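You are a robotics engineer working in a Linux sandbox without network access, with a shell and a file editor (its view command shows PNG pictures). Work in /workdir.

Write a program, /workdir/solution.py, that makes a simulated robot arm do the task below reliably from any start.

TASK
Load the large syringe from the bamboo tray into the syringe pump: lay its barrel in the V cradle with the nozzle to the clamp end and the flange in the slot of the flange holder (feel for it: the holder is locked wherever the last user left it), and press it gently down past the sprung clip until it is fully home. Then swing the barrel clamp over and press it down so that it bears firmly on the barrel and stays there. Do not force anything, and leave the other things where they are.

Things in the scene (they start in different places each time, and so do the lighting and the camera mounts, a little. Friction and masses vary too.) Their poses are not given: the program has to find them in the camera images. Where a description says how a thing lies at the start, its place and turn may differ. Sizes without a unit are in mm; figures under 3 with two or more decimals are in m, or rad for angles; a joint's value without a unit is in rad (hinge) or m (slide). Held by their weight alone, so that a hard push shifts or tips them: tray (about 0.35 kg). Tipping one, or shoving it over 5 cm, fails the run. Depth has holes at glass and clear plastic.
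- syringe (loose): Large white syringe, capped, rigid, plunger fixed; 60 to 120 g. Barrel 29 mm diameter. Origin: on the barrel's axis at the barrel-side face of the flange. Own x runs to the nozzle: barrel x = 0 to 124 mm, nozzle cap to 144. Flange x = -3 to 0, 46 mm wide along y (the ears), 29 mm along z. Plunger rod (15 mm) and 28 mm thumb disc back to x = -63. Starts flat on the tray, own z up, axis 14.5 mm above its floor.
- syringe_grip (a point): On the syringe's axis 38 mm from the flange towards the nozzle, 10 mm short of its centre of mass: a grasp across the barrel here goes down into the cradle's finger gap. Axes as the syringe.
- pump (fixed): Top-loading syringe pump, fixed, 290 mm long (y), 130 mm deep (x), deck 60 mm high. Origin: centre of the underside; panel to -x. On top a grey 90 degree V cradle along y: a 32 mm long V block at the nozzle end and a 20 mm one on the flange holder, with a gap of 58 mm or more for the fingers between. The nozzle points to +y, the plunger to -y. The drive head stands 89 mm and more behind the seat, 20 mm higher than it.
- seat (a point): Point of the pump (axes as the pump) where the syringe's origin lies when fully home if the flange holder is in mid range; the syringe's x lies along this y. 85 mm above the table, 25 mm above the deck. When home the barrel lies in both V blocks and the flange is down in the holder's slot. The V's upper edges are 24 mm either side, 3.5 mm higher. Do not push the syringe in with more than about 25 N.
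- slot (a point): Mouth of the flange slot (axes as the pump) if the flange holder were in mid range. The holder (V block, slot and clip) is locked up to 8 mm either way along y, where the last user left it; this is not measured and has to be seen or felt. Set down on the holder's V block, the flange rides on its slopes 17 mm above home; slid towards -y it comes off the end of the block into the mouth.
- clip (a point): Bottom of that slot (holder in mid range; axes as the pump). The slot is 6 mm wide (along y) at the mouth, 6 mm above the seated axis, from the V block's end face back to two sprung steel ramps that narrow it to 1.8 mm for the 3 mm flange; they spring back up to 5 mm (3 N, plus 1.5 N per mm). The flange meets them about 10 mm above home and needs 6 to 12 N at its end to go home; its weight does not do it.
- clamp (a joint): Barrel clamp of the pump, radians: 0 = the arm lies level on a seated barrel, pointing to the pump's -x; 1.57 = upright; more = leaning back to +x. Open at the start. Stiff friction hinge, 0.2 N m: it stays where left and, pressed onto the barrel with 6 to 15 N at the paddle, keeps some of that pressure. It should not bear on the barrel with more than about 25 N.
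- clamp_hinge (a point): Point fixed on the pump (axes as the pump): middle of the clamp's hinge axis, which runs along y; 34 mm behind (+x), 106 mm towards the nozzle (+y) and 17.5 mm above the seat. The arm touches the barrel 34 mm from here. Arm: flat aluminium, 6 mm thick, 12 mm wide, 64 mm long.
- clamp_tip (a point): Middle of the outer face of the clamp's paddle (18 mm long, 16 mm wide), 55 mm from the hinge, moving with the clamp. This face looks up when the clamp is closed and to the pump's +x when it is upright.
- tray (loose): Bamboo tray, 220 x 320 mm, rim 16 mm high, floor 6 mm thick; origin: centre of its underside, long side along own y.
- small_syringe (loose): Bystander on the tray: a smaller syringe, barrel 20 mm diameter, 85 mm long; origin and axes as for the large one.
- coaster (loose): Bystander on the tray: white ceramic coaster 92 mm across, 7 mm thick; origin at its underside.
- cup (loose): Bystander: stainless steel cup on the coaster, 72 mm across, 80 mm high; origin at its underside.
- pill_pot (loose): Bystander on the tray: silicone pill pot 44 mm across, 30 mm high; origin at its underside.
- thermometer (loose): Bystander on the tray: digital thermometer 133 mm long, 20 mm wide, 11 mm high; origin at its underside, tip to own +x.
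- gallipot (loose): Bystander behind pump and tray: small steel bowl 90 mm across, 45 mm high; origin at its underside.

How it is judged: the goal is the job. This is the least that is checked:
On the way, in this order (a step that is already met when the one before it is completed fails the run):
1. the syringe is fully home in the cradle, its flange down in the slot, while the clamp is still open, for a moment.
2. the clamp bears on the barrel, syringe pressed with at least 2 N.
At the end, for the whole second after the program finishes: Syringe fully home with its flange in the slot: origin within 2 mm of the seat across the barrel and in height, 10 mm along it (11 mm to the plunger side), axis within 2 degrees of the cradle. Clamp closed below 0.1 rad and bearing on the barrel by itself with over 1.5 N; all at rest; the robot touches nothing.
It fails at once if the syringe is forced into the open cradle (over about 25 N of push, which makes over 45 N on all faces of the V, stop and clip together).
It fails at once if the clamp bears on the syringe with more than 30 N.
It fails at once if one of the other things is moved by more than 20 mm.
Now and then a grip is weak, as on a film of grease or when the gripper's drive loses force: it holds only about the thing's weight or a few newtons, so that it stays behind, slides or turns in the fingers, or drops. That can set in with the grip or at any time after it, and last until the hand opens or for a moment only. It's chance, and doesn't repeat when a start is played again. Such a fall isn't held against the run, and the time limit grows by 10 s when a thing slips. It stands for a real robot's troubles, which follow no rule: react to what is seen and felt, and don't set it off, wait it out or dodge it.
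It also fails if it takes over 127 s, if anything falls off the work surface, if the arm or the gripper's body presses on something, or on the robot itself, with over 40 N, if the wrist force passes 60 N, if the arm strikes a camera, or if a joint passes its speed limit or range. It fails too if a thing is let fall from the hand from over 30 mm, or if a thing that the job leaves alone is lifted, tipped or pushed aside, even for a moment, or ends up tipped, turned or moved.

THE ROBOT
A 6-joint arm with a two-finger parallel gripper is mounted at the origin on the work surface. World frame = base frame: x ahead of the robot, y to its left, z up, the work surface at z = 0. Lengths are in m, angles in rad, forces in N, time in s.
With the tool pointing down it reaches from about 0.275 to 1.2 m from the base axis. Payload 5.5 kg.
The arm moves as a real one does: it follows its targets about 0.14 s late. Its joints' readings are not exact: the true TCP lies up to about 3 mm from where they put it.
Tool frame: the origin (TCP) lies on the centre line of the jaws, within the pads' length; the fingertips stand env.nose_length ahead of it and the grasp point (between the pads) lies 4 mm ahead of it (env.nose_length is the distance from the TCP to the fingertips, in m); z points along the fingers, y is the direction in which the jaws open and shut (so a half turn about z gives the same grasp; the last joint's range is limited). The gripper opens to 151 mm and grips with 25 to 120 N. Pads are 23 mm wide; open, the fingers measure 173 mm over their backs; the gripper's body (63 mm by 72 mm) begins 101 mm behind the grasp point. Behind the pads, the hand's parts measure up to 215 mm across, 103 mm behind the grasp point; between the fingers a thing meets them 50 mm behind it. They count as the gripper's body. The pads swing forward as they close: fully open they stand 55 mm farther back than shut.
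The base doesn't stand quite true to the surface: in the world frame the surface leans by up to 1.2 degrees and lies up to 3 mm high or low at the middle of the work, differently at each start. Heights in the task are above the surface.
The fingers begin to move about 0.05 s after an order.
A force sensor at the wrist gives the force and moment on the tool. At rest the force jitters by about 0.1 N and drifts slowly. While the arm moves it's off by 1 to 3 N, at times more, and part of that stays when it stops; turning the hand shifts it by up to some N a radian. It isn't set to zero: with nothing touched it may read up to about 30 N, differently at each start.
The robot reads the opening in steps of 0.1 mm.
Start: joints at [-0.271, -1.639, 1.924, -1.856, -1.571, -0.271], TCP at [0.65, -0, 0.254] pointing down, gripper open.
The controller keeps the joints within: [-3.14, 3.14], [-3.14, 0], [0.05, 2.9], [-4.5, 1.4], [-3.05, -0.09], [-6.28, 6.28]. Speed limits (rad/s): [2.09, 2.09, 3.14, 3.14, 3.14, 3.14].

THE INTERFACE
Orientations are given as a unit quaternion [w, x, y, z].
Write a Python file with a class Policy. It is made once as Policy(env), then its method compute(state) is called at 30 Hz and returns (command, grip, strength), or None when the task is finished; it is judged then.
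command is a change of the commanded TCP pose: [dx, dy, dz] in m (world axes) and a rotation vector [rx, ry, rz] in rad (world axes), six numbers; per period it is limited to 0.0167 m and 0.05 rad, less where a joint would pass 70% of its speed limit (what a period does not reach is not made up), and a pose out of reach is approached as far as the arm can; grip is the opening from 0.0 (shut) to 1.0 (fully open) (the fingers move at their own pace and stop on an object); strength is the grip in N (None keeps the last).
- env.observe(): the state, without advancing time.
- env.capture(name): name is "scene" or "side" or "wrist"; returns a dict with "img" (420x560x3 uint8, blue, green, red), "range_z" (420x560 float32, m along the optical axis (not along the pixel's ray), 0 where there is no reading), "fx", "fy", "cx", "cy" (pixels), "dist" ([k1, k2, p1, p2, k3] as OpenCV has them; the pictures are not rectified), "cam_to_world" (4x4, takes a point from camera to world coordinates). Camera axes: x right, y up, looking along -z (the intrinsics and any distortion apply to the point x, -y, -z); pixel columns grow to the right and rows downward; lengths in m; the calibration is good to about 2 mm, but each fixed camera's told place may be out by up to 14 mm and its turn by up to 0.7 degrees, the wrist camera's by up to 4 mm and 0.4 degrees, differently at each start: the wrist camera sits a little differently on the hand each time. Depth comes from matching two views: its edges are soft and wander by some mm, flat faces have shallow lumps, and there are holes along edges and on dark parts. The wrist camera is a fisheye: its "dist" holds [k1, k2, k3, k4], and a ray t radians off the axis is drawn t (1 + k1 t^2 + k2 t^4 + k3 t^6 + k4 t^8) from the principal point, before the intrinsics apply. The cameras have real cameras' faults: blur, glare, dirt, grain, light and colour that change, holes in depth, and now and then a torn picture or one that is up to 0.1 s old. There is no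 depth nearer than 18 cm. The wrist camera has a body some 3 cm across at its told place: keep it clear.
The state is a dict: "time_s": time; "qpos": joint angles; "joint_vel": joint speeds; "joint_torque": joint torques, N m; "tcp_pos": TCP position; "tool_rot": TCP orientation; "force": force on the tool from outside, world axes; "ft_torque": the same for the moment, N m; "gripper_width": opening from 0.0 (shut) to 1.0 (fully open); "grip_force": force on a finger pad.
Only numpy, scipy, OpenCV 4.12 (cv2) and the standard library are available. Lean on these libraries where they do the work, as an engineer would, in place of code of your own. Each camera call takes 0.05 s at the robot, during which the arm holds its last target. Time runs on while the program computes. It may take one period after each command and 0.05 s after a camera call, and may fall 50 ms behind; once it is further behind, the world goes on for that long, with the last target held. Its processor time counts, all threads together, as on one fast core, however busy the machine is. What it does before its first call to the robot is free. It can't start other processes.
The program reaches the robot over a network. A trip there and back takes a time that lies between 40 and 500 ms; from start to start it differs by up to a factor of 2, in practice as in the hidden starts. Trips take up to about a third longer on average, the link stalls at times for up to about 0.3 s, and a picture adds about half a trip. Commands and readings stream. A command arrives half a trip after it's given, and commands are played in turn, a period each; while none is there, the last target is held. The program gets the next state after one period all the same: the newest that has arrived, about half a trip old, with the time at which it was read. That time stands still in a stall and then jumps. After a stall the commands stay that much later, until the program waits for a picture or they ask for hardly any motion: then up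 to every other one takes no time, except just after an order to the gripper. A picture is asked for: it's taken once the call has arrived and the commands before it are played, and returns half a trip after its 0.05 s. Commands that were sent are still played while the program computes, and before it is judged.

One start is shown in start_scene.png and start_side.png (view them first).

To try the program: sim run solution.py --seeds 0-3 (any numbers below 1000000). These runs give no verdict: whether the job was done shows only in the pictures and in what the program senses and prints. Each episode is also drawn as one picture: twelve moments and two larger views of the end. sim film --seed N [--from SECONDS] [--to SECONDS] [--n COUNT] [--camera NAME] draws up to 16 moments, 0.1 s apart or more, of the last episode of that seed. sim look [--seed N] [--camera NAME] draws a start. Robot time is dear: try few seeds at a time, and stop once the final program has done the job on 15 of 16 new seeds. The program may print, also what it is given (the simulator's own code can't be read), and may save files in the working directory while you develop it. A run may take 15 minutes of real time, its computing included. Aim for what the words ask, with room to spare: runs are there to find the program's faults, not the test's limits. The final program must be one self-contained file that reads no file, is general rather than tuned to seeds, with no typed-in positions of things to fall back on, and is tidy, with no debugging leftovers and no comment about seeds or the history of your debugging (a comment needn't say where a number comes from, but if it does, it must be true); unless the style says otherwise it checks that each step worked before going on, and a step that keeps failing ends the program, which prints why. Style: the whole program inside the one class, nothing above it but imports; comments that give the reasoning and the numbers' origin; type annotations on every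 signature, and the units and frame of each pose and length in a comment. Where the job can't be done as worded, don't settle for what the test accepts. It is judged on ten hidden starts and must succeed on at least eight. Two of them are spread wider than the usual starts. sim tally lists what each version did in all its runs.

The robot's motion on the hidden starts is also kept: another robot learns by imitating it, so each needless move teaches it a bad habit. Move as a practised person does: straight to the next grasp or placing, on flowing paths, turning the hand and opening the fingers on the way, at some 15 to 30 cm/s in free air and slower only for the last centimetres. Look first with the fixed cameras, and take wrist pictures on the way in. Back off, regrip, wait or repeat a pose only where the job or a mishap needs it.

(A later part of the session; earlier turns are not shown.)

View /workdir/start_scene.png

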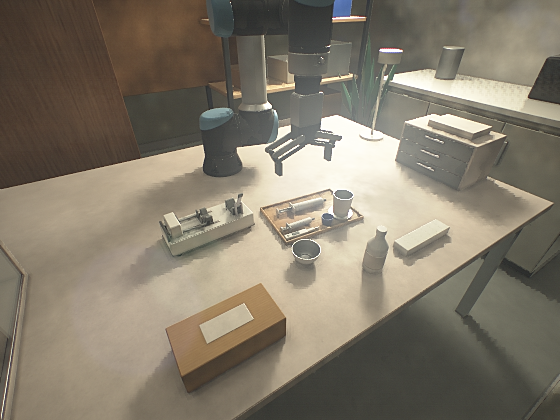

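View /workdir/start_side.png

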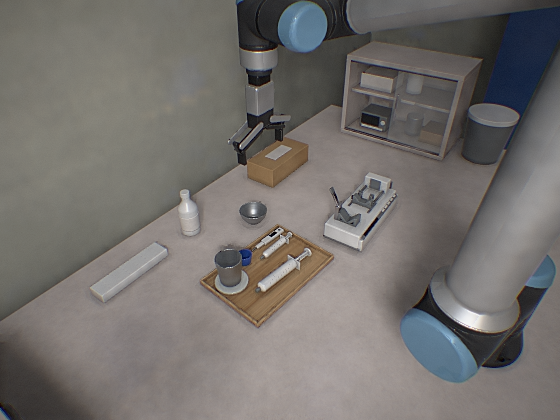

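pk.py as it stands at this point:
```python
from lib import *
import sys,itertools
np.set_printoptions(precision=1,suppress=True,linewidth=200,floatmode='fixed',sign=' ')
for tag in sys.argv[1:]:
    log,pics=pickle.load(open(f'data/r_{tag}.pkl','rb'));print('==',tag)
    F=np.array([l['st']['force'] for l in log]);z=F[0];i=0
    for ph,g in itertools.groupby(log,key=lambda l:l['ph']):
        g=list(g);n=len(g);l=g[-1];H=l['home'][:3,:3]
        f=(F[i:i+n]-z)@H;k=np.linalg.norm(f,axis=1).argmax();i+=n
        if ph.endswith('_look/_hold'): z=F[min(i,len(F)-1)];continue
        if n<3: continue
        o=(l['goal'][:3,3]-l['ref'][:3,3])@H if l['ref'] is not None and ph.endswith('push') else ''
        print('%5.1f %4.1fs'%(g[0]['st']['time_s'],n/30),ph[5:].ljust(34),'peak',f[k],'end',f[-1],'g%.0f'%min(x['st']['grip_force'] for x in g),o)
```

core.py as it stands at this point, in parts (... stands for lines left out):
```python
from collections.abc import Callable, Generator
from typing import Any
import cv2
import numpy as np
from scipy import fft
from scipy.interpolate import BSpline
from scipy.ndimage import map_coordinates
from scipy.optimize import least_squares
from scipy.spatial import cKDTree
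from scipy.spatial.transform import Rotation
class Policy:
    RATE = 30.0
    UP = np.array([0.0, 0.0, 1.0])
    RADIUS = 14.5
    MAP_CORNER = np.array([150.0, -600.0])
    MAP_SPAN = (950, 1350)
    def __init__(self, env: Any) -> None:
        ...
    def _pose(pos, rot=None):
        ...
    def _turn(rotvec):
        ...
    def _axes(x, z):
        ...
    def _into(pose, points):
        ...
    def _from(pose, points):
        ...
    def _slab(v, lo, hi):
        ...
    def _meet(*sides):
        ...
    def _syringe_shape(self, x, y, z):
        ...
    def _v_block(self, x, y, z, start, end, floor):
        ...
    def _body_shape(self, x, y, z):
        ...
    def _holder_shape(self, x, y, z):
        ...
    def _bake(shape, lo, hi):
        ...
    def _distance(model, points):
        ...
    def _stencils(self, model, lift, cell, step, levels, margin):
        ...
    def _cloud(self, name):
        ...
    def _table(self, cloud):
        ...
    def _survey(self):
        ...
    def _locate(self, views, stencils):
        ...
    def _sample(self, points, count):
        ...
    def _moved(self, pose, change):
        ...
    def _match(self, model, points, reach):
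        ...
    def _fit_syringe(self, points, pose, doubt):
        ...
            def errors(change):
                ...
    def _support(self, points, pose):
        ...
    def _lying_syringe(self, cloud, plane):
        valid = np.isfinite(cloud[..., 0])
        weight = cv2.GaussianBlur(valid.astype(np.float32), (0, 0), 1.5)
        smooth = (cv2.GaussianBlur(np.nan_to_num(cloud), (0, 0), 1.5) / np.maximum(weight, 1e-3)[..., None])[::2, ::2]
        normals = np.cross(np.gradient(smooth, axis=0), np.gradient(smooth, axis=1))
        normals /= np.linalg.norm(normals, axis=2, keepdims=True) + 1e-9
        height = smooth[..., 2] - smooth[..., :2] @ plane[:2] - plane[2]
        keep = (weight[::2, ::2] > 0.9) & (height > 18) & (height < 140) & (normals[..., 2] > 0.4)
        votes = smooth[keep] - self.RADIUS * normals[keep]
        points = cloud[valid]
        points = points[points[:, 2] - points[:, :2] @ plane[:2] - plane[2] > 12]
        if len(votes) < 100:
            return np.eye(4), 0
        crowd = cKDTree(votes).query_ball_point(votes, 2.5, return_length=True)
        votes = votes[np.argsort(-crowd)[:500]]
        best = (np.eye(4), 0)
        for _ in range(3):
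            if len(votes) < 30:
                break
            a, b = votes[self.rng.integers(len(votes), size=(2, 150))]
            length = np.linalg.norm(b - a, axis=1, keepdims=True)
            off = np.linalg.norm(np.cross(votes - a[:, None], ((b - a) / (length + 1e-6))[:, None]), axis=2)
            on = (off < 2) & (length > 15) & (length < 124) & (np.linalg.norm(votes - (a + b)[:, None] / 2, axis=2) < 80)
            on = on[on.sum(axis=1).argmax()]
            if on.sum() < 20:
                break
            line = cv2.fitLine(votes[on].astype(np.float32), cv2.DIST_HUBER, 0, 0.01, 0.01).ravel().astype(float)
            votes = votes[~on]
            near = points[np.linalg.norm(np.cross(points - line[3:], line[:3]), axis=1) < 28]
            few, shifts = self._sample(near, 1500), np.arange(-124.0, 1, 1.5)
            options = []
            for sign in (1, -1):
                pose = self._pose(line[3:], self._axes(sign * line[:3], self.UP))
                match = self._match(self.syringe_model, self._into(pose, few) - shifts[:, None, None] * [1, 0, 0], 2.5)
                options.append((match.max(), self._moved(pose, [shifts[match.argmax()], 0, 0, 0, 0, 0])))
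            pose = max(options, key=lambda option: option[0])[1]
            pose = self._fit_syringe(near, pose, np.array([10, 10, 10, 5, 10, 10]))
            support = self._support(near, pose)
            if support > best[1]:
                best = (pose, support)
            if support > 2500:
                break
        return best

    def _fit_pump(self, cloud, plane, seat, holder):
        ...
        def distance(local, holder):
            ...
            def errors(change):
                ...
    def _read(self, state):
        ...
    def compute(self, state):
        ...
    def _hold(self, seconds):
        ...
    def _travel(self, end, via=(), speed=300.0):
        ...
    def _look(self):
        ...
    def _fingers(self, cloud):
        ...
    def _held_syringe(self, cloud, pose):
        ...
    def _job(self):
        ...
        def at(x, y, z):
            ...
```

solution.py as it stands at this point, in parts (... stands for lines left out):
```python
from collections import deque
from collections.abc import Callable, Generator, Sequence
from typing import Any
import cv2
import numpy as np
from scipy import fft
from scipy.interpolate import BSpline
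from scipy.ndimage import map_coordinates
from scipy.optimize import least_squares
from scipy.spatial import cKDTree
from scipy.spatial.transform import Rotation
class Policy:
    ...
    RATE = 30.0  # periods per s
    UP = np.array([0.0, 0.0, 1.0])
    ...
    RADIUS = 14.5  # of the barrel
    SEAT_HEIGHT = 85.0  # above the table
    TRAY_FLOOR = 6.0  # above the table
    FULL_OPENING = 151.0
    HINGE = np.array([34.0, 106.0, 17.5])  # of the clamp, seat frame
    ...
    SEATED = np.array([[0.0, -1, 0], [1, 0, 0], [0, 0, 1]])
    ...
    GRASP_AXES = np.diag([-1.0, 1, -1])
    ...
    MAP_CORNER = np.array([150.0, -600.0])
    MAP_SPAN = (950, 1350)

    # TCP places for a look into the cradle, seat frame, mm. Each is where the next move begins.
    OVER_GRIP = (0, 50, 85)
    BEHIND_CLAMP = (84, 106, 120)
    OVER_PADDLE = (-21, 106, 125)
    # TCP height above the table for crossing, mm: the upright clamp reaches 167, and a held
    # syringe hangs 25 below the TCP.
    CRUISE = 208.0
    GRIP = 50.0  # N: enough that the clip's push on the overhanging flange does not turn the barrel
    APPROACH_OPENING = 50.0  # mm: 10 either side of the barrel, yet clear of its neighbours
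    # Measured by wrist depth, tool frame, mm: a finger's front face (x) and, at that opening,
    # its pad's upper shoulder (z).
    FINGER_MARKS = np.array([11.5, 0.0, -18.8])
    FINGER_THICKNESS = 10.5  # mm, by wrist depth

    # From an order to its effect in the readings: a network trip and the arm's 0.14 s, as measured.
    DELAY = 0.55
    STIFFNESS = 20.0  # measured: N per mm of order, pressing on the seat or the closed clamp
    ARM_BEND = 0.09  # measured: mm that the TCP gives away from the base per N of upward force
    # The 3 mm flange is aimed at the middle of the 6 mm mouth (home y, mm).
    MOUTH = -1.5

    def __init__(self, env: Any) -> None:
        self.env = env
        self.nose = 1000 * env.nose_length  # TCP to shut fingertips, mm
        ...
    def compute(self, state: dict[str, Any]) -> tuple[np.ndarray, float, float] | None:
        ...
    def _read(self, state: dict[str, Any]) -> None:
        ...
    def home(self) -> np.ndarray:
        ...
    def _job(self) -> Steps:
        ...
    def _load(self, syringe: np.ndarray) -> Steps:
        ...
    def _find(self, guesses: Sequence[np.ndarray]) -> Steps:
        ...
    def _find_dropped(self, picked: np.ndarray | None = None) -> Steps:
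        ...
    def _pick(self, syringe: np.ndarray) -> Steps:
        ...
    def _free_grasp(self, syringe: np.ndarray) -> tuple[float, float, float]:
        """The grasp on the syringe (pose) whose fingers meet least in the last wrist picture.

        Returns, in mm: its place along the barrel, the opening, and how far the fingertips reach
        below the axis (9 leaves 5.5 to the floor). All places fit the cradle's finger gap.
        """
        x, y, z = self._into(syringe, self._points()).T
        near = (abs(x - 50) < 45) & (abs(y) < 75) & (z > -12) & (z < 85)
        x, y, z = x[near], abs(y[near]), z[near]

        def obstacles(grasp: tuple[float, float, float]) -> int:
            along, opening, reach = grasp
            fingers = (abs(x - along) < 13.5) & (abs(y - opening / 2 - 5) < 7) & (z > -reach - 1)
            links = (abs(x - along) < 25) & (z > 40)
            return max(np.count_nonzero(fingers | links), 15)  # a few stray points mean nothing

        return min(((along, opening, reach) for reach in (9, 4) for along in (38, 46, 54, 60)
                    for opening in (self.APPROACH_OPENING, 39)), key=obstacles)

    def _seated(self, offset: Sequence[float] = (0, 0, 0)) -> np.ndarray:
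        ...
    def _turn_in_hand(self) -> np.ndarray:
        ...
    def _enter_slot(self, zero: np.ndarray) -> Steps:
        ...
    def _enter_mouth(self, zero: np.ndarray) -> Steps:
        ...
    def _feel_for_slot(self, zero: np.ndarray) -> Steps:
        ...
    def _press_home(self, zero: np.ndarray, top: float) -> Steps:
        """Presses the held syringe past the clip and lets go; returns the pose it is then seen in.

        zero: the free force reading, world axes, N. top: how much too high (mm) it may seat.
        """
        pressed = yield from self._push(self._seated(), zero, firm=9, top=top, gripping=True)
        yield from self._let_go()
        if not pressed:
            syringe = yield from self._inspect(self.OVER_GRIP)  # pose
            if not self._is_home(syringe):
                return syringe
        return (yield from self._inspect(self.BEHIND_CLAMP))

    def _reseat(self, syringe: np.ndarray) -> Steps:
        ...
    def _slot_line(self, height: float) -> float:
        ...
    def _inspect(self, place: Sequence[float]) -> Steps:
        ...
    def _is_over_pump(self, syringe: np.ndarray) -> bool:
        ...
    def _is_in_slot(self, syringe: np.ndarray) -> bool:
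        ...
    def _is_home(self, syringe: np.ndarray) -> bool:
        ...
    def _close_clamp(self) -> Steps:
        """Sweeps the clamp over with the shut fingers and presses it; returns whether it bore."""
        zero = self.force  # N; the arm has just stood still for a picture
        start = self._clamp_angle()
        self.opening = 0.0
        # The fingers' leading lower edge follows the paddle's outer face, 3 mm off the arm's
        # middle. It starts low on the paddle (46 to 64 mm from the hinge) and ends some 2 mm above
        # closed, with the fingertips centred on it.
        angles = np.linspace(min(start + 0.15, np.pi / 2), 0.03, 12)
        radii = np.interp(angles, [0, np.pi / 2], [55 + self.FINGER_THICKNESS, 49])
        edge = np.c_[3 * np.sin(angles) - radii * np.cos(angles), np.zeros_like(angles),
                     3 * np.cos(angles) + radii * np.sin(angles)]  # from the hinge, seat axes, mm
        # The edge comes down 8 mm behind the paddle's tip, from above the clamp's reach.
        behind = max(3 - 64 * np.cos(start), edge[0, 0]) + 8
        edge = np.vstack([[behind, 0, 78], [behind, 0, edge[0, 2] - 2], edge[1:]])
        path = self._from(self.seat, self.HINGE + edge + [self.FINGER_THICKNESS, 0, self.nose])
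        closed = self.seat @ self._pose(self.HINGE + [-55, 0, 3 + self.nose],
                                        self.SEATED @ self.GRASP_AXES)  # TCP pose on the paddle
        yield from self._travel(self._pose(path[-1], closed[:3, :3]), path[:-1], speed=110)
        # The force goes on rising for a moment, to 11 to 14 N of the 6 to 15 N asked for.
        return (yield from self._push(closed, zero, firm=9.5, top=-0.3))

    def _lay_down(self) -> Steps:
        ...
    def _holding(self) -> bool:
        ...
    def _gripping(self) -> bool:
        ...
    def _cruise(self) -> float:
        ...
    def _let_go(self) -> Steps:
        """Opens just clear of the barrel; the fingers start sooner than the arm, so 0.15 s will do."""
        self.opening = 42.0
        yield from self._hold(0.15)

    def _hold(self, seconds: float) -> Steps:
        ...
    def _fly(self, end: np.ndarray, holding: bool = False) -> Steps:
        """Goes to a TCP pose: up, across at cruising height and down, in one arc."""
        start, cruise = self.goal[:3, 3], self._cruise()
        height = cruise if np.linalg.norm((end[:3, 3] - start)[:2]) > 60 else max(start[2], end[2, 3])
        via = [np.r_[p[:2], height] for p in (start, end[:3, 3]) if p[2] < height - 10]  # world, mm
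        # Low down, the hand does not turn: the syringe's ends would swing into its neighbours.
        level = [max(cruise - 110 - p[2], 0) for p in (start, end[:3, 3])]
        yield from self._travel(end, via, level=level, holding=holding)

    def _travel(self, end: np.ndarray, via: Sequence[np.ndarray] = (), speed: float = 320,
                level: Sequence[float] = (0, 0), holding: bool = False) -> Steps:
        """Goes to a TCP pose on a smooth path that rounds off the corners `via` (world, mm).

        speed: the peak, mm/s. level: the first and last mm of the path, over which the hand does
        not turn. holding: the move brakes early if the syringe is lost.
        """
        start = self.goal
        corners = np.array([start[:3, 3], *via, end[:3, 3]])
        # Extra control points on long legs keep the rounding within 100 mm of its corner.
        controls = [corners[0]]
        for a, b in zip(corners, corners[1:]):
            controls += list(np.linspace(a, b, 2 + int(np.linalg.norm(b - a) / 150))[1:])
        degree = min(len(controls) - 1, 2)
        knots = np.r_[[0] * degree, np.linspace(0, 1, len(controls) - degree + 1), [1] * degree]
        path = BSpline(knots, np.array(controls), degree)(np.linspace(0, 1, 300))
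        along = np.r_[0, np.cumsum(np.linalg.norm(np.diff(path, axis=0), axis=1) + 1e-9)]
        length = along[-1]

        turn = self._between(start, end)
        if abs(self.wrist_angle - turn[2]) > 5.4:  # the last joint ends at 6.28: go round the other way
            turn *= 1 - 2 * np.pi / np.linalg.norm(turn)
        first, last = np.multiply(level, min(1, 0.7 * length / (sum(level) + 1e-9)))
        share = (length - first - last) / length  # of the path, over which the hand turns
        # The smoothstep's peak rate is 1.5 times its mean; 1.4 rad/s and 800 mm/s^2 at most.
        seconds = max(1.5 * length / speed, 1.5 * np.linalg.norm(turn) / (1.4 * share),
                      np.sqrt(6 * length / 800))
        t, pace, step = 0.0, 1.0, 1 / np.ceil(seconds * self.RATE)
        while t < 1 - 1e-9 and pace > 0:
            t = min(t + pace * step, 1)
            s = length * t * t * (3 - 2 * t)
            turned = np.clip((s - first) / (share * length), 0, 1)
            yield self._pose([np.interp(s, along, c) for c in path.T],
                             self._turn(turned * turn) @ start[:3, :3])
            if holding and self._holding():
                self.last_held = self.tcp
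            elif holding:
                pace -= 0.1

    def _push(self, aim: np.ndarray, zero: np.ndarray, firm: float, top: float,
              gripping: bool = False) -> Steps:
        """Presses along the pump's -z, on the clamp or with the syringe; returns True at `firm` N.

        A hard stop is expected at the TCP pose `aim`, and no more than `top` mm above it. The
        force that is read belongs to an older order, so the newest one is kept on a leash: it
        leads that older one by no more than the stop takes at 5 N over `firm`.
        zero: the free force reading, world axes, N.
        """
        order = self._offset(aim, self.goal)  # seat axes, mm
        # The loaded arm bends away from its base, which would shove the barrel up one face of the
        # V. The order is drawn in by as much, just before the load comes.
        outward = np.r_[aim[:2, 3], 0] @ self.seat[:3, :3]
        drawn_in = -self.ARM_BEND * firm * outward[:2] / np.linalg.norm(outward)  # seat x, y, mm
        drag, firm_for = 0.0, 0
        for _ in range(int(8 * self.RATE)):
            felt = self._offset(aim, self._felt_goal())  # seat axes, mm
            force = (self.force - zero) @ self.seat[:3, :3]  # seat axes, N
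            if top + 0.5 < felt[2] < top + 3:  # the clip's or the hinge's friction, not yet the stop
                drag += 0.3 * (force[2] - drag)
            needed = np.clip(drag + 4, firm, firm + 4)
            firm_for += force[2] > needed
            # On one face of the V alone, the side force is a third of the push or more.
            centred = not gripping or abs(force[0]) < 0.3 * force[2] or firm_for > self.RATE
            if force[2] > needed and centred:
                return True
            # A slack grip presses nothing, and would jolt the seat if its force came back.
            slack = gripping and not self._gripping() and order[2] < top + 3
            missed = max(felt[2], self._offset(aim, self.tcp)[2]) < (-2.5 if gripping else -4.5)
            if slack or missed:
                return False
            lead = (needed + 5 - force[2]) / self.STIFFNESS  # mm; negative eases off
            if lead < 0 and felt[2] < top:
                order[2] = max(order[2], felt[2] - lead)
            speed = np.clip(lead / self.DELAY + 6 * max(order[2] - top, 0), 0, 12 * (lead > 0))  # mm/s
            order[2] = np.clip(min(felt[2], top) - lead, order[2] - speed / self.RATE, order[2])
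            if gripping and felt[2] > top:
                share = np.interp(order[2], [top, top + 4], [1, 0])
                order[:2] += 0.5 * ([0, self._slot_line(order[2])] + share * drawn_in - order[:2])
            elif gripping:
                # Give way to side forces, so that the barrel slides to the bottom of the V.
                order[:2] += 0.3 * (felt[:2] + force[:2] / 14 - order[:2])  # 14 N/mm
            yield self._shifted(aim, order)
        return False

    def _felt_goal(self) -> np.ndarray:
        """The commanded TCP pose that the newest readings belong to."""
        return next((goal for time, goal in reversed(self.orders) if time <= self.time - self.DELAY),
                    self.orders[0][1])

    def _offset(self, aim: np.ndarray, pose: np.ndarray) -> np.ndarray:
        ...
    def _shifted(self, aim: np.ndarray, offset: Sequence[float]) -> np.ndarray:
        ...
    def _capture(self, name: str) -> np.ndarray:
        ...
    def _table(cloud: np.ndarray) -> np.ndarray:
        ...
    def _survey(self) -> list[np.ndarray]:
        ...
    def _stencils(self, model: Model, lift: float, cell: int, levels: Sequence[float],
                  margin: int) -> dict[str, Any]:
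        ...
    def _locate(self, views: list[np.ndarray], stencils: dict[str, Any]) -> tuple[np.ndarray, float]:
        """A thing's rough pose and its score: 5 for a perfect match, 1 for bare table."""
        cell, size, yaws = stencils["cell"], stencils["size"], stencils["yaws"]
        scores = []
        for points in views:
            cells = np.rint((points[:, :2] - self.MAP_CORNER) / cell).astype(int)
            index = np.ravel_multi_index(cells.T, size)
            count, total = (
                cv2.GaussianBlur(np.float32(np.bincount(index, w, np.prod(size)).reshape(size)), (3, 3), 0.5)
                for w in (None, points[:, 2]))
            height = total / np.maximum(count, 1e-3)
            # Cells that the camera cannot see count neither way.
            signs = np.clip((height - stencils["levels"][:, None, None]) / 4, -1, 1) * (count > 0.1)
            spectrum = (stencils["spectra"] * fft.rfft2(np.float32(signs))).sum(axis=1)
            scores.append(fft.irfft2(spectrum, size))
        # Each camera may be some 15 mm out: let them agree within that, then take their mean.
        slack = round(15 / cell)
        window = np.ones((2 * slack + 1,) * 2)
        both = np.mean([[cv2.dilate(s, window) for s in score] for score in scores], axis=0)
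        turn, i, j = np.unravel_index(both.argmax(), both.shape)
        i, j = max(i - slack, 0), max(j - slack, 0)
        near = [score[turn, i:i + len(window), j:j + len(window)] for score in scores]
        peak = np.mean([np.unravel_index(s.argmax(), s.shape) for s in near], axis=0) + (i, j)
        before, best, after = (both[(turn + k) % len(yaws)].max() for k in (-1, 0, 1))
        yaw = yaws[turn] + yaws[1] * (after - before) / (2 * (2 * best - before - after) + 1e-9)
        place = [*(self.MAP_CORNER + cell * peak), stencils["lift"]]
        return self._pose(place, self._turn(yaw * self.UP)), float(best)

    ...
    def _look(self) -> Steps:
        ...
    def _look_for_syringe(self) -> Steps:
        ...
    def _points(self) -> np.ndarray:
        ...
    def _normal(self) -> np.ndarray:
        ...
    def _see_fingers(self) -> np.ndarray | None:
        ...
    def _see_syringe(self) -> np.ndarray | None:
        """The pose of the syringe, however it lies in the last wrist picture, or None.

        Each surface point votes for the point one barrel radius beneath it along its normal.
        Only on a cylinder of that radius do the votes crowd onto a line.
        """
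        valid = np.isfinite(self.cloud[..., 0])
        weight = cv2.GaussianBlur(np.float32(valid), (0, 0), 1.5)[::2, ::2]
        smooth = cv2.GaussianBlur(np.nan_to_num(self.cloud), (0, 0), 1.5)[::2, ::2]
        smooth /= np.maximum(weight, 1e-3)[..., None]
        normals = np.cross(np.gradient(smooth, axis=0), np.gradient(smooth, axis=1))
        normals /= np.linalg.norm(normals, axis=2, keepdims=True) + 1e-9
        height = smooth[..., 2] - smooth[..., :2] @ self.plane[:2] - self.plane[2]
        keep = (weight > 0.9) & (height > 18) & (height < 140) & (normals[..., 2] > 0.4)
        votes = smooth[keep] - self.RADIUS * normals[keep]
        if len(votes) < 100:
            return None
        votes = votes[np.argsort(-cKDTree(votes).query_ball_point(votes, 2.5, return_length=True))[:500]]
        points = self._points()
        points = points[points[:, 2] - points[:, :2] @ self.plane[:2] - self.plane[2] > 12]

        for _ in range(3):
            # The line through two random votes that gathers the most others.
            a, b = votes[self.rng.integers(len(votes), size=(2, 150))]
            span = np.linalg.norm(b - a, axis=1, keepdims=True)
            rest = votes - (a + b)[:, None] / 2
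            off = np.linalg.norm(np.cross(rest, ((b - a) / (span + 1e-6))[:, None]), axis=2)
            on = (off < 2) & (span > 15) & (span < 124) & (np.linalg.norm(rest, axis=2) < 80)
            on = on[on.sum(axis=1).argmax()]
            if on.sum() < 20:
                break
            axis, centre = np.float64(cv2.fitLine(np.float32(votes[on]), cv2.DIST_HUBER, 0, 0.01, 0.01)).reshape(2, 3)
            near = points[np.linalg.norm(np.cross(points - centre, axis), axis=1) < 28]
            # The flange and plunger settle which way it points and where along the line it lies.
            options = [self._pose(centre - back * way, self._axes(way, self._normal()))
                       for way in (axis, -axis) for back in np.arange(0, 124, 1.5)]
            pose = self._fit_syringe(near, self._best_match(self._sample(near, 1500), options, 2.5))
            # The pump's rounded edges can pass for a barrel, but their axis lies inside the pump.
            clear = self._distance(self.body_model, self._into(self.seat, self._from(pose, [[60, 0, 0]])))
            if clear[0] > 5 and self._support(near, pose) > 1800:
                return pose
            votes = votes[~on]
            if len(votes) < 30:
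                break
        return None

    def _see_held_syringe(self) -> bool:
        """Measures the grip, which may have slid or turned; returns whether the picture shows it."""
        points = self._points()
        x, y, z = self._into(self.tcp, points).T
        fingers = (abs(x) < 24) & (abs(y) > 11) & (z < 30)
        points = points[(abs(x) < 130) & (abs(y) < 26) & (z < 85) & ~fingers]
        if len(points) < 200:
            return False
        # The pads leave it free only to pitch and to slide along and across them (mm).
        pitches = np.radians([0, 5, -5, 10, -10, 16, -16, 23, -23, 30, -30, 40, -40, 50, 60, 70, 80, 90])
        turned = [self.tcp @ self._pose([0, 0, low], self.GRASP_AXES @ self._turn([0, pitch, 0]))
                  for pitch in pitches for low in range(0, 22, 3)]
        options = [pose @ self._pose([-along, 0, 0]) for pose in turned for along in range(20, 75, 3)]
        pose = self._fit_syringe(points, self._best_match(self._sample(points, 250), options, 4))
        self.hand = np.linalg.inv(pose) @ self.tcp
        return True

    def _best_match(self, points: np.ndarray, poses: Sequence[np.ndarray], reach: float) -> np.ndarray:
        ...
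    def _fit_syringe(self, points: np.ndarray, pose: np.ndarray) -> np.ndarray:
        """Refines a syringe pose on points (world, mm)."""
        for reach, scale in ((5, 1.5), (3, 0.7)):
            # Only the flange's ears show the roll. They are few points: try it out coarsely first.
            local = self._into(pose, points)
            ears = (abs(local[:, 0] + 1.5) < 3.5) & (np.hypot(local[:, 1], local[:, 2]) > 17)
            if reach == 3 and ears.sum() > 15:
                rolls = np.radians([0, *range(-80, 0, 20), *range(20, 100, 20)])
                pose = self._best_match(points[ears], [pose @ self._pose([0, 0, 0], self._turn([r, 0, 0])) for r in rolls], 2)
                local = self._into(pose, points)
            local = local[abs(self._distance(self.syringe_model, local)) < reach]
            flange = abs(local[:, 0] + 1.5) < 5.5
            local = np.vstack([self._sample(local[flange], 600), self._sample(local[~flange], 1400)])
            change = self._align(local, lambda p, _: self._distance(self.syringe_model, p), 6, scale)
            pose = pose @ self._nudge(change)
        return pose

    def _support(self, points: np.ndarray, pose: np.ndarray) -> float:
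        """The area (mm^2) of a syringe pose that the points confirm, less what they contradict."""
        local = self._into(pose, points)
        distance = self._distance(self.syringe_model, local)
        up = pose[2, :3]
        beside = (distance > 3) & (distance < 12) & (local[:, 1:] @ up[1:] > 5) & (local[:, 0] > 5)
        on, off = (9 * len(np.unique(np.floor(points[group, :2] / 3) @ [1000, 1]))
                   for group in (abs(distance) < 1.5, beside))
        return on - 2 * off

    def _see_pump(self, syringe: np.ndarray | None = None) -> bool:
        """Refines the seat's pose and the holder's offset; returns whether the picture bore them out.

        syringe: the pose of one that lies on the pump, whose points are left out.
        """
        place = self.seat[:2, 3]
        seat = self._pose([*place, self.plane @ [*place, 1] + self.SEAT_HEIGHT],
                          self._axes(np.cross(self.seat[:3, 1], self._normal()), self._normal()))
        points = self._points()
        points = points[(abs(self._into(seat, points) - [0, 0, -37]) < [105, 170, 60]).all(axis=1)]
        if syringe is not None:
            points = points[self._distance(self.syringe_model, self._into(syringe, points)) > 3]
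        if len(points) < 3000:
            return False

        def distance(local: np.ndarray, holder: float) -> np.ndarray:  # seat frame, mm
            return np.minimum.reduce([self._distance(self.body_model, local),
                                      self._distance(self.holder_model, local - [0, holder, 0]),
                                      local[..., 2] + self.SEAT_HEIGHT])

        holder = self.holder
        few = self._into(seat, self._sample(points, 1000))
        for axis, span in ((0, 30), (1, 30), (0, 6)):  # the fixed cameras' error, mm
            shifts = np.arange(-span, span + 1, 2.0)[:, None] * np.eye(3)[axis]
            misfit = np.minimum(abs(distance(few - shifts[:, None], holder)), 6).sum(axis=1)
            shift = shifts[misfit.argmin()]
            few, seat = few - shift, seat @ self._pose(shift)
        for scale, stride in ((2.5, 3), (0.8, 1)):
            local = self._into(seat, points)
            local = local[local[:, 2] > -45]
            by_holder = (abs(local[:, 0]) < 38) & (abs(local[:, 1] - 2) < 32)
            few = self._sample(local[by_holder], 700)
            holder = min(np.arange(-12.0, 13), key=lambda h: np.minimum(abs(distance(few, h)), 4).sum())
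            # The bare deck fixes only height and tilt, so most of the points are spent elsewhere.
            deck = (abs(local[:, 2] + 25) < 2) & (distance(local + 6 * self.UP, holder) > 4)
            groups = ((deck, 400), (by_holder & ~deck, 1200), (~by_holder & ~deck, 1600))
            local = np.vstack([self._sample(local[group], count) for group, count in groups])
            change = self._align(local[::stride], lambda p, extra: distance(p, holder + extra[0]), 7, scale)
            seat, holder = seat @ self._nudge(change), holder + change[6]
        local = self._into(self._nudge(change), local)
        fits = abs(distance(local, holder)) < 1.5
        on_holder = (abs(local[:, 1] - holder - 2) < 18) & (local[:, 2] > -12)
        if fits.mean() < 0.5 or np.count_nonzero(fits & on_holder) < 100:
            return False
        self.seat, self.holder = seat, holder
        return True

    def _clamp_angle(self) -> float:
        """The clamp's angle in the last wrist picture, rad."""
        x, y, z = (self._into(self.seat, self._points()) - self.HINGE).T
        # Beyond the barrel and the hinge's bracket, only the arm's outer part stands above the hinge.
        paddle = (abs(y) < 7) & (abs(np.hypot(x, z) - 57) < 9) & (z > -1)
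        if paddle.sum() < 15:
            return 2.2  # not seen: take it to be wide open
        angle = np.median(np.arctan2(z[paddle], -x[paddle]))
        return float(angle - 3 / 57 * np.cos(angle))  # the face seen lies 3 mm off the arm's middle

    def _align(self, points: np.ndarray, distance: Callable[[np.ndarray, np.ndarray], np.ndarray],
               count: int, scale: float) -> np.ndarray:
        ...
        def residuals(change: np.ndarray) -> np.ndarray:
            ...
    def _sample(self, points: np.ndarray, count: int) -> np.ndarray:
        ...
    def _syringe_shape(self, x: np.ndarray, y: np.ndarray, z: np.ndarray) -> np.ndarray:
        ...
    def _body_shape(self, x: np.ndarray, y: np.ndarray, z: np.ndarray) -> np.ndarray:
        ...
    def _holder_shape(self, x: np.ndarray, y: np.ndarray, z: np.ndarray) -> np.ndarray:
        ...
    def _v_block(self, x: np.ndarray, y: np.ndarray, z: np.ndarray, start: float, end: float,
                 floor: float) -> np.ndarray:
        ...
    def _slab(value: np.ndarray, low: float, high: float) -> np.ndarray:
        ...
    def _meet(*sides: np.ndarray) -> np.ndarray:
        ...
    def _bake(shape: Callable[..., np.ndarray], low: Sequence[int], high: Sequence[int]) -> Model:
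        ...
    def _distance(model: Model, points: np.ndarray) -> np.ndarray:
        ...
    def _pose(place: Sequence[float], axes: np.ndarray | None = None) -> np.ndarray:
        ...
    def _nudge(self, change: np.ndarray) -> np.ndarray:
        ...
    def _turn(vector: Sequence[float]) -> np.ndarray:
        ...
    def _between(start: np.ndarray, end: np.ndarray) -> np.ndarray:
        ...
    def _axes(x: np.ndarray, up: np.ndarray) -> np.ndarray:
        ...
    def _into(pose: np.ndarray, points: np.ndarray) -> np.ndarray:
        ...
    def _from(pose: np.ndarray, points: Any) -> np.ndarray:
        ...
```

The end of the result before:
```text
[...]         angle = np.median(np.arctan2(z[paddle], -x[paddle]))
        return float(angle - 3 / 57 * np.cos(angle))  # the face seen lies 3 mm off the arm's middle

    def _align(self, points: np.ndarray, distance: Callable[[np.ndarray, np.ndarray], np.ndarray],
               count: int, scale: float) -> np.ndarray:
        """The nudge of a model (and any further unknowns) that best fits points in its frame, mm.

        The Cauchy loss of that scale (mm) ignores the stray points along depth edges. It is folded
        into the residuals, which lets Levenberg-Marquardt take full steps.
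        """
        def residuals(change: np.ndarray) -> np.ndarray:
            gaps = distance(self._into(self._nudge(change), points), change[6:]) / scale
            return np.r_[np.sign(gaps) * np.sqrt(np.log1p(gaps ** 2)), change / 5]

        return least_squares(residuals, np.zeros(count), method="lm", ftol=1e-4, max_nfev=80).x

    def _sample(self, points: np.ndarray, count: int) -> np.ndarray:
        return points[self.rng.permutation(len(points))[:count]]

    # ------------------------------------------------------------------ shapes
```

```bash
cd /workdir; python3 - <<'E'
s=open('solution.py').read()
def sub(a,b,new):
    global s
    i=s.index(a);j=s.index(b,i);s=s[:i]+new+s[j:]
def rep(a,b):
    global s
    assert s.count(a)==1,(a,s.count(a));s=s.replace(a,b)
sub("    def _push(","    def _felt_goal",'''    def _push(self, aim: np.ndarray, zero: np.ndarray, top: float, gripping: bool = False) -> Steps:
        """Presses along the pump's -z, on the clamp or with the syringe; returns whether it bore.

        A hard stop is expected at the TCP pose `aim`, and no more than `top` mm above it. The
        force that is read belongs to an older order, so the newest one is kept on a leash: it
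        leads that older one by no more than the stop takes at 5 N over the force wanted.
        zero: the free force reading, world axes, N.
        """
        order = self._offset(aim, self.goal)  # seat axes, mm
        # The loaded arm bends away from its base, which would shove the barrel up one face of the
        # V. The order is drawn in by as much, just before the load comes.
        outward = (np.r_[aim[:2, 3], 0] @ self.seat[:3, :3])[:2]
        drawn_in = -self.ARM_BEND * outward / np.linalg.norm(outward)  # seat x, y, mm
        drag, firm_for = 0.0, 0
        for _ in range(int(8 * self.RATE)):
            felt = self._offset(aim, self._felt_goal())  # seat axes, mm
            force = (self.force - zero) @ self.seat[:3, :3]  # seat axes, N
            # The stop shows as a rise over the clip's or the hinge's friction. That is about 3 N
            # as a rule; the cap lets the clip take its 12 N and keeps the push under 25 N.
            if felt[2] > top + 0.5:
                drag += 0.3 * (force[2] - drag)
            firm = np.clip(drag + 6.5, 8, 15)
            firm_for += force[2] > firm
            # On one face of the V alone, the side force is about a third of the push or more.
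            centred = not gripping or abs(force[0]) < 0.3 * force[2] or firm_for > self.RATE
            if force[2] > firm and centred:
                return True
            # A slack grip presses nothing, and would jolt the seat if its force came back.
            slack = gripping and not self._gripping() and order[2] < top + 3
            missed = max(felt[2], self._offset(aim, self.tcp)[2]) < (-2.5 if gripping else -4.5)
            if slack or missed:
                return False

            lead = (firm + 5 - force[2]) / self.STIFFNESS  # mm
            if lead > 0:
                speed = min(lead / self.DELAY + 6 * max(order[2] - top, 0), 12)  # mm/s
                order[2] = np.clip(min(felt[2], top) - lead, order[2] - speed / self.RATE, order[2])
            elif felt[2] < top:
                order[2] = max(order[2], felt[2] - lead)  # too hard: ease off
            if gripping and felt[2] > top:
                share = np.interp(order[2], [top, top + 4], [1, 0])
                order[:2] += 0.5 * ([0, self._slot_line(order[2])] + share * drawn_in - order[:2])
            elif gripping:
                # Give way to side forces at 14 N/mm, so that the barrel slides down into the V.
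                order[:2] += 0.3 * (felt[:2] + force[:2] / 14 - order[:2])
            yield self._shifted(aim, order)
        return False

''')
rep("ARM_BEND = 0.09  # measured: mm that the TCP gives away from the base per N of upward force","ARM_BEND = 0.85  # measured: mm that the TCP gives away from the base under a 10 N push")
rep("zero, firm=9, top=top","zero, top")
rep("top, gripping=True","top, gripping=True")
rep("""        # The force goes on rising for a moment, to 11 to 14 N of the 6 to 15 N asked for.
        return (yield from self._push(closed, zero, firm=9.5, top=-0.3))""","""        # The push peaks at some 10 to 13 N, within the 6 to 15 N that the paddle should get.
        return (yield from self._push(closed, zero, top=-0.3))""")
rep("syringe hangs 25 below the TCP.\n    CRUISE = 208.0","syringe hangs 28 below the TCP.\n    CRUISE = 210.0")
rep('''        """Opens just clear of the barrel; the fingers start sooner than the arm, so 0.15 s will do."""''','''        """Opens just clear of the barrel. The fingers answer sooner than the arm: 0.15 s will do."""''')
rep('''        start, cruise = self.goal[:3, 3], self._cruise()
        height = cruise if np.linalg.norm((end[:3, 3] - start)[:2]) > 60 else max(start[2], end[2, 3])
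        via = [np.r_[p[:2], height] for p in (start, end[:3, 3]) if p[2] < height - 10]  # world, mm
''','''        ends, cruise = np.array([self.goal[:3, 3], end[:3, 3]]), self._cruise()  # world, mm
        height = cruise if np.linalg.norm((ends[1] - ends[0])[:2]) > 60 else ends[:, 2].max()
        via = [np.r_[p[:2], height] for p in ends if p[2] < height - 10]
''')
rep("level = [max(cruise - 110 - p[2], 0) for p in (start, end[:3, 3])]","level = np.maximum(cruise - 110 - ends[:, 2], 0)")
rep("        start = self.goal\n        corners","        start = self.goal  # TCP pose\n        corners")
rep("        if abs(self.wrist_angle - turn[2]) > 5.4:  # the last joint ends at 6.28: go round the other way\n","        if abs(self.wrist_angle - turn[2]) > 5.4:  # the last joint ends at 6.28: go the other way\n")
rep('''            count, total = (
                cv2.GaussianBlur(np.float32(np.bincount(index, w, np.prod(size)).reshape(size)), (3, 3), 0.5)
                for w in (None, points[:, 2]))
''','''            sums = (np.bincount(index, w, np.prod(size)).reshape(size) for w in (None, points[:, 2]))
            count, total = (cv2.GaussianBlur(np.float32(s), (3, 3), 0.5) for s in sums)
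''')
rep('''        votes = votes[np.argsort(-cKDTree(votes).query_ball_point(votes, 2.5, return_length=True))[:500]]
''','''        crowd = cKDTree(votes).query_ball_point(votes, 2.5, return_length=True)
        votes = votes[np.argsort(-crowd)[:500]]
''')
rep("votes = smooth[keep] - self.RADIUS * normals[keep]","votes = smooth[keep] - self.RADIUS * normals[keep]  # world, mm")
rep('''            axis, centre = np.float64(cv2.fitLine(np.float32(votes[on]), cv2.DIST_HUBER, 0, 0.01, 0.01)).reshape(2, 3)
''','''            line = cv2.fitLine(np.float32(votes[on]), cv2.DIST_HUBER, 0, 0.01, 0.01)
            axis, centre = np.float64(line).reshape(2, 3)
''')
rep('''            clear = self._distance(self.body_model, self._into(self.seat, self._from(pose, [[60, 0, 0]])))
            if clear[0] > 5 and self._support(near, pose) > 1800:
''','''            middle = self._into(self.seat, self._from(pose, [[60, 0, 0]]))  # seat frame, mm
            clear = self._distance(self.body_model, middle)[0] > 5
            if clear and self._support(near, pose) > 1800:  # a whole one shows some 5000 mm^2
''')
rep('''        pitches = np.radians([0, 5, -5, 10, -10, 16, -16, 23, -23, 30, -30, 40, -40, 50, 60, 70, 80, 90])
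''','''        pitches = np.radians([*range(-40, -20, 10), *range(-20, 20, 5), *range(20, 100, 10)])
''')
rep('''                pose = self._best_match(points[ears], [pose @ self._pose([0, 0, 0], self._turn([r, 0, 0])) for r in rolls], 2)
''','''                options = [pose @ self._pose([0, 0, 0], self._turn([roll, 0, 0])) for roll in rolls]
                pose = self._best_match(points[ears], options, 2)
''')
rep('''        up = pose[2, :3]
''','''        up = pose[2, :3]  # syringe axes
''')
rep('''            holder = min(np.arange(-12.0, 13), key=lambda h: np.minimum(abs(distance(few, h)), 4).sum())
''','''            holder = min(range(-12, 13), key=lambda h: np.minimum(abs(distance(few, h)), 4).sum())
''')
rep('''            change = self._align(local[::stride], lambda p, extra: distance(p, holder + extra[0]), 7, scale)
''','''            change = self._align(local[::stride], lambda p, d: distance(p, holder + d[0]), 7, scale)
''')
rep("        place = self.seat[:2, 3]\n","        # Start level with the table, from the place and turn known so far.\n        place = self.seat[:2, 3]  # world x, y, mm\n")
rep("        x, y, z = (self._into(self.seat, self._points()) - self.HINGE).T\n","        x, y, z = (self._into(self.seat, self._points()) - self.HINGE).T  # seat axes, mm\n")
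rep("        x, y, z = self._into(self.tcp, points).T\n","        x, y, z = self._into(self.tcp, points).T  # tool frame, mm\n")
rep("        x, y, z = self._into(syringe, self._points()).T\n","        x, y, z = self._into(syringe, self._points()).T  # syringe frame, mm\n")
open('solution.py','w').write(s)
E
awk 'length>104{print NR": "$0}' solution.py
cat >> hook.py <<'E'
    def _is_home(s,S):
        e=s._into(s.home, s._from(S, [[0, 0, 0], [105, 0, 0]])).ravel()
        if abs(e[1])<40: print('   ends',e)
        return super()._is_home(S)
    def _push(s,aim,*a,**k):
        s.ref=aim
        return (yield from super()._push(aim,*a,**k))
    def _see_held_syringe(s):
        r=super()._see_held_syringe(); print('   hand',s.hand[:3,3],np.degrees(s._turn_in_hand()),'holder %.1f'%s.holder); return r
    def _locate(s,*a):
        r=super()._locate(*a); print('   at',r[0][:2,3],'yaw %.0f score %.2f'%(np.degrees(np.arctan2(r[0][1,0],r[0][0,0])),r[1])); return r
    def _clamp_angle(s):
        r=super()._clamp_angle(); print('   clamp %.2f'%r); return r
E
cat solution.py hook.py > dev.py; sim run dev.py --seeds 100-107 | grep -v drawn | tee o.txt; python3 pk.py $(grep TAG o.txt | awk '{print $2}') | grep -E '==|push|mouth'
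```

```text
971:         return map_coordinates(field, np.moveaxis(points - corner, -1, 0), float, order=1, mode="nearest")
seed 100: ran (25.42 s, 1.11 s of it while the program computed)
  peaks (forces smoothed over 0.04 s; joint_speed as a share of its limit): {'wrist_N': 11.68, 'joint_speed': 0.35}
  printed:
    TAG 6751
       at [561. 261.] yaw -14 score 3.35
       at [ 502.5 -160. ] yaw 120 score 3.80
       hand [38.03 -0.17 13.12] [ 0.86 -0.19  0.51] holder -2.1
       ends [  0.26   0.96   0.09  -0.24 105.96   0.03]
       clamp 1.91
       ends [  0.02  -0.78   0.23  -0.59 104.22   0.14]
       clamp 0.00
    Done: the syringe is home and the clamp is pressed on it.
seed 101: ran (25.8 s, 1.06 s of it while the program computed)
  peaks (forces smoothed over 0.04 s; joint_speed as a share of its limit): {'wrist_N': 58.18, 'joint_speed': 0.5}
  printed:
    TAG 2671
       at [ 390. -255.] yaw -1 score 3.66
       at [460.  112.5] yaw 60 score 3.21
       hand [38.55  0.29 13.47] [ 0.61 -0.19  0.17] holder 3.1
       ends [ -0.05  -0.98   0.18  -0.29 104.02  -0.12]
       clamp 2.05
       ends [ -0.61  -2.08  -0.08  -0.52 102.92  -0.04]
       clamp -0.00
    Done: the syringe is home and the clamp is pressed on it.
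seed 102: ran (27.09 s, 1.05 s of it while the program computed)
  peaks (forces smoothed over 0.04 s; joint_speed as a share of its limit): {'wrist_N': 11.91, 'joint_speed': 0.4}
  printed:
    TAG 2296
       at [444. 201.] yaw -9 score 3.35
       at [ 332.5 -342.5] yaw 76 score 3.04
       hand [38.07 -0.05 13.33] [ 0.89 -0.06  0.01] holder -5.8
       ends [ -0.17   0.48   0.05  -0.21 105.48   0.08]
       clamp 1.80
       ends [ -0.55  -0.05   0.19  -0.79 104.95   0.38]
       clamp -0.00
    Done: the syringe is home and the clamp is pressed on it.
seed 103: ran (26.58 s, 0.99 s of it while the program computed)
  peaks (forces smoothed over 0.04 s; joint_speed as a share of its limit): {'wrist_N': 11.64, 'joint_speed': 0.58}
  printed:
    TAG 1207
       at [ 483. -309.] yaw 8 score 3.66
       at [555. 175.] yaw 100 score 3.78
       hand [38.54  0.18 13.39] [ 1.29 -0.08  0.12] holder -6.1
       ends [  0.16   0.52   0.16  -0.27 105.51  -0.1 ]
       clamp 1.95
       ends [ -0.33  -1.03   0.09  -0.41 103.97   0.22]
       clamp 0.00
    Done: the syringe is home and the clamp is pressed on it.
seed 104: ran (26.12 s, 1.02 s of it while the program computed)
  peaks (forces smoothed over 0.04 s; joint_speed as a share of its limit): {'wrist_N': 11.09, 'joint_speed': 0.35}
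  printed:
    TAG 9810
       at [498. 291.] yaw -13 score 3.43
       at [ 410. -250.] yaw 102 score 3.39
       hand [38.25 -0.13 13.13] [1.11 0.02 0.01] holder 3.1
       ends [ -0.12  -0.21   0.47  -0.57 104.79   0.01]
       clamp 2.02
       ends [ -0.48   1.1    0.06  -0.55 106.1    0.16]
       clamp 0.00
    Done: the syringe is home and the clamp is pressed on it.
seed 105: ran (27.74 s, 1.06 s of it while the program computed)
  peaks (forces smoothed over 0.04 s; joint_speed as a share of its limit): {'wrist_N': 11.84, 'joint_speed': 0.55}
  printed:
    TAG 6269
       at [552. 228.] yaw -2 score 3.48
       at [ 437.5 -120. ] yaw -60 score 3.99
       hand [38.25 -0.03 13.04] [ 1.   -0.02 -0.05] holder -4.2
       ends [  0.06   0.27   0.19  -0.   105.27  -0.19]
       clamp 1.95
       ends [ -0.42   0.01   0.3   -0.78 105.01   0.54]
       clamp 0.00
    Done: the syringe is home and the clamp is pressed on it.
seed 106: stopped at 15.25 s: the arm or the gripper's body pressed on something with over 40 N (gripper body on clamp_c1) (15.25 s, 0.51 s of it while the program computed)
  peaks (forces smoothed over 0.04 s; joint_speed as a share of its limit): {'wrist_N': 49.01, 'joint_speed': 0.7}
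  printed:
    TAG 5812
       at [ 414. -261.] yaw -2 score 3.53
       at [522.5  95. ] yaw -89 score 3.62
       hand [38.   -0.36 12.95] [ 1.66 -0.18  0.11] holder 6.0
seed 107: ran (29.72 s, 1.29 s of it while the program computed)
  peaks (forces smoothed over 0.04 s; joint_speed as a share of its limit): {'wrist_N': 14.35, 'joint_speed': 0.36}
  printed:
    TAG 6002
       at [480. 132.] yaw 7 score 3.50
       at [ 397.5 -282.5] yaw 102 score 3.56
    The syringe slipped out of the hand.
       hand [37.98  0.64 13.05] [ 0.5  -0.05 -0.23] holder -5.5
       ends [ -0.31   0.34   0.41  -0.   105.34   0.1 ]
       clamp 1.88
       ends [ -0.4    0.46   0.35  -0.69 105.46   0.27]
       clamp 0.00
    Done: the syringe is home and the clamp is pressed on it.
8 run
== 6751
  9.9  2.0s _load/_enter_slot/_enter_mouth     peak [-0.9 -0.3 -1.8] end [-0.4  1.2  0.2] g51 
 11.9  3.8s _load/_press_home/_push/_push      peak [-1.3 -0.7  7.2] end [-1.3 -0.7  7.2] g51 [-0.7 -0.5 -1.4]
 20.2  1.8s _close_clamp/_push/_push           peak [-0.6 -2.5  9.0] end [-0.6 -2.5  9.0] g1 [ 0.4 -0.0 -1.4]
== 2671
  9.9  2.0s _load/_enter_slot/_enter_mouth     peak [-0.8  3.0  2.2] end [-0.8  3.0  2.2] g51 
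 11.9  3.7s _load/_press_home/_push/_push      peak [-1.2  3.5  8.8] end [-1.2  3.5  8.8] g51 [-0.8  0.0 -1.3]
 20.0  2.6s _close_clamp/_push/_push           peak [-1.1  2.2  8.6] end [-1.2  2.0  8.5] g1 [ 0.4 -0.0 -2.1]
== 2296
 11.2  2.0s _load/_enter_slot/_enter_mouth     peak [-1.0  1.3  1.0] end [-1.0  1.3  1.0] g51 
 13.3  3.5s _load/_press_home/_push/_push      peak [-1.3 -0.3  7.7] end [-1.3 -0.3  7.7] g51 [-0.7 -0.5 -1.1]
 21.2  2.5s _close_clamp/_push/_push           peak [-0.3 -1.3  8.0] end [-0.3 -1.3  8.0] g1 [ 0.4  0.0 -2.1]
== 1207
  9.9  2.0s _load/_enter_slot/_enter_mouth     peak [ 0.3  4.0  2.2] end [ 0.1  3.8  2.1] g51 
 11.9  3.8s _load/_press_home/_push/_push      peak [-0.6  3.8  8.5] end [-0.6  3.8  8.5] g51 [-0.7  0.4 -1.4]
 20.1  3.2s _close_clamp/_push/_push           peak [-0.9  2.8  9.0] end [-0.9  2.8  9.0] g1 [ 0.4  0.0 -2.7]
== 9810
 10.5  2.0s _load/_enter_slot/_enter_mouth     peak [-0.4  3.0  2.4] end [-0.4  3.0  2.4] g51 
 12.5  3.3s _load/_press_home/_push/_push      peak [-3.9  0.2 11.0] end [-3.3  0.3 10.0] g51 [-0.9 -0.3 -0.7]
 20.3  2.5s _close_clamp/_push/_push           peak [-1.5 -3.0  8.8] end [-1.5 -3.0  8.8] g1 [ 0.4  0.0 -2.0]
== 6269
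 11.1  2.3s _load/_enter_slot/_enter_mouth     peak [ 0.1 -0.4  2.2] end [-0.0 -0.5  0.2] g51 
 13.6  3.5s _load/_press_home/_push/_push      peak [-4.7 -1.0 11.4] end [-3.1 -0.5 10.1] g51 [-1.1 -0.6 -0.8]
 21.6  2.6s _close_clamp/_push/_push           peak [-1.1 -1.9  9.0] end [-1.1 -1.9  9.0] g1 [ 0.4 -0.0 -2.0]
Traceback (most recent call last):
  File "/workdir/pk.py", line 5, in <module>
    log,pics=pickle.load(open(f'data/r_{tag}.pkl','rb'));print('==',tag)
                         ~~~~^^^^^^^^^^^^^^^^^^^^^^^^^^
FileNotFoundError: [Errno 2] No such file or directory: 'data/r_5812.pkl'
```

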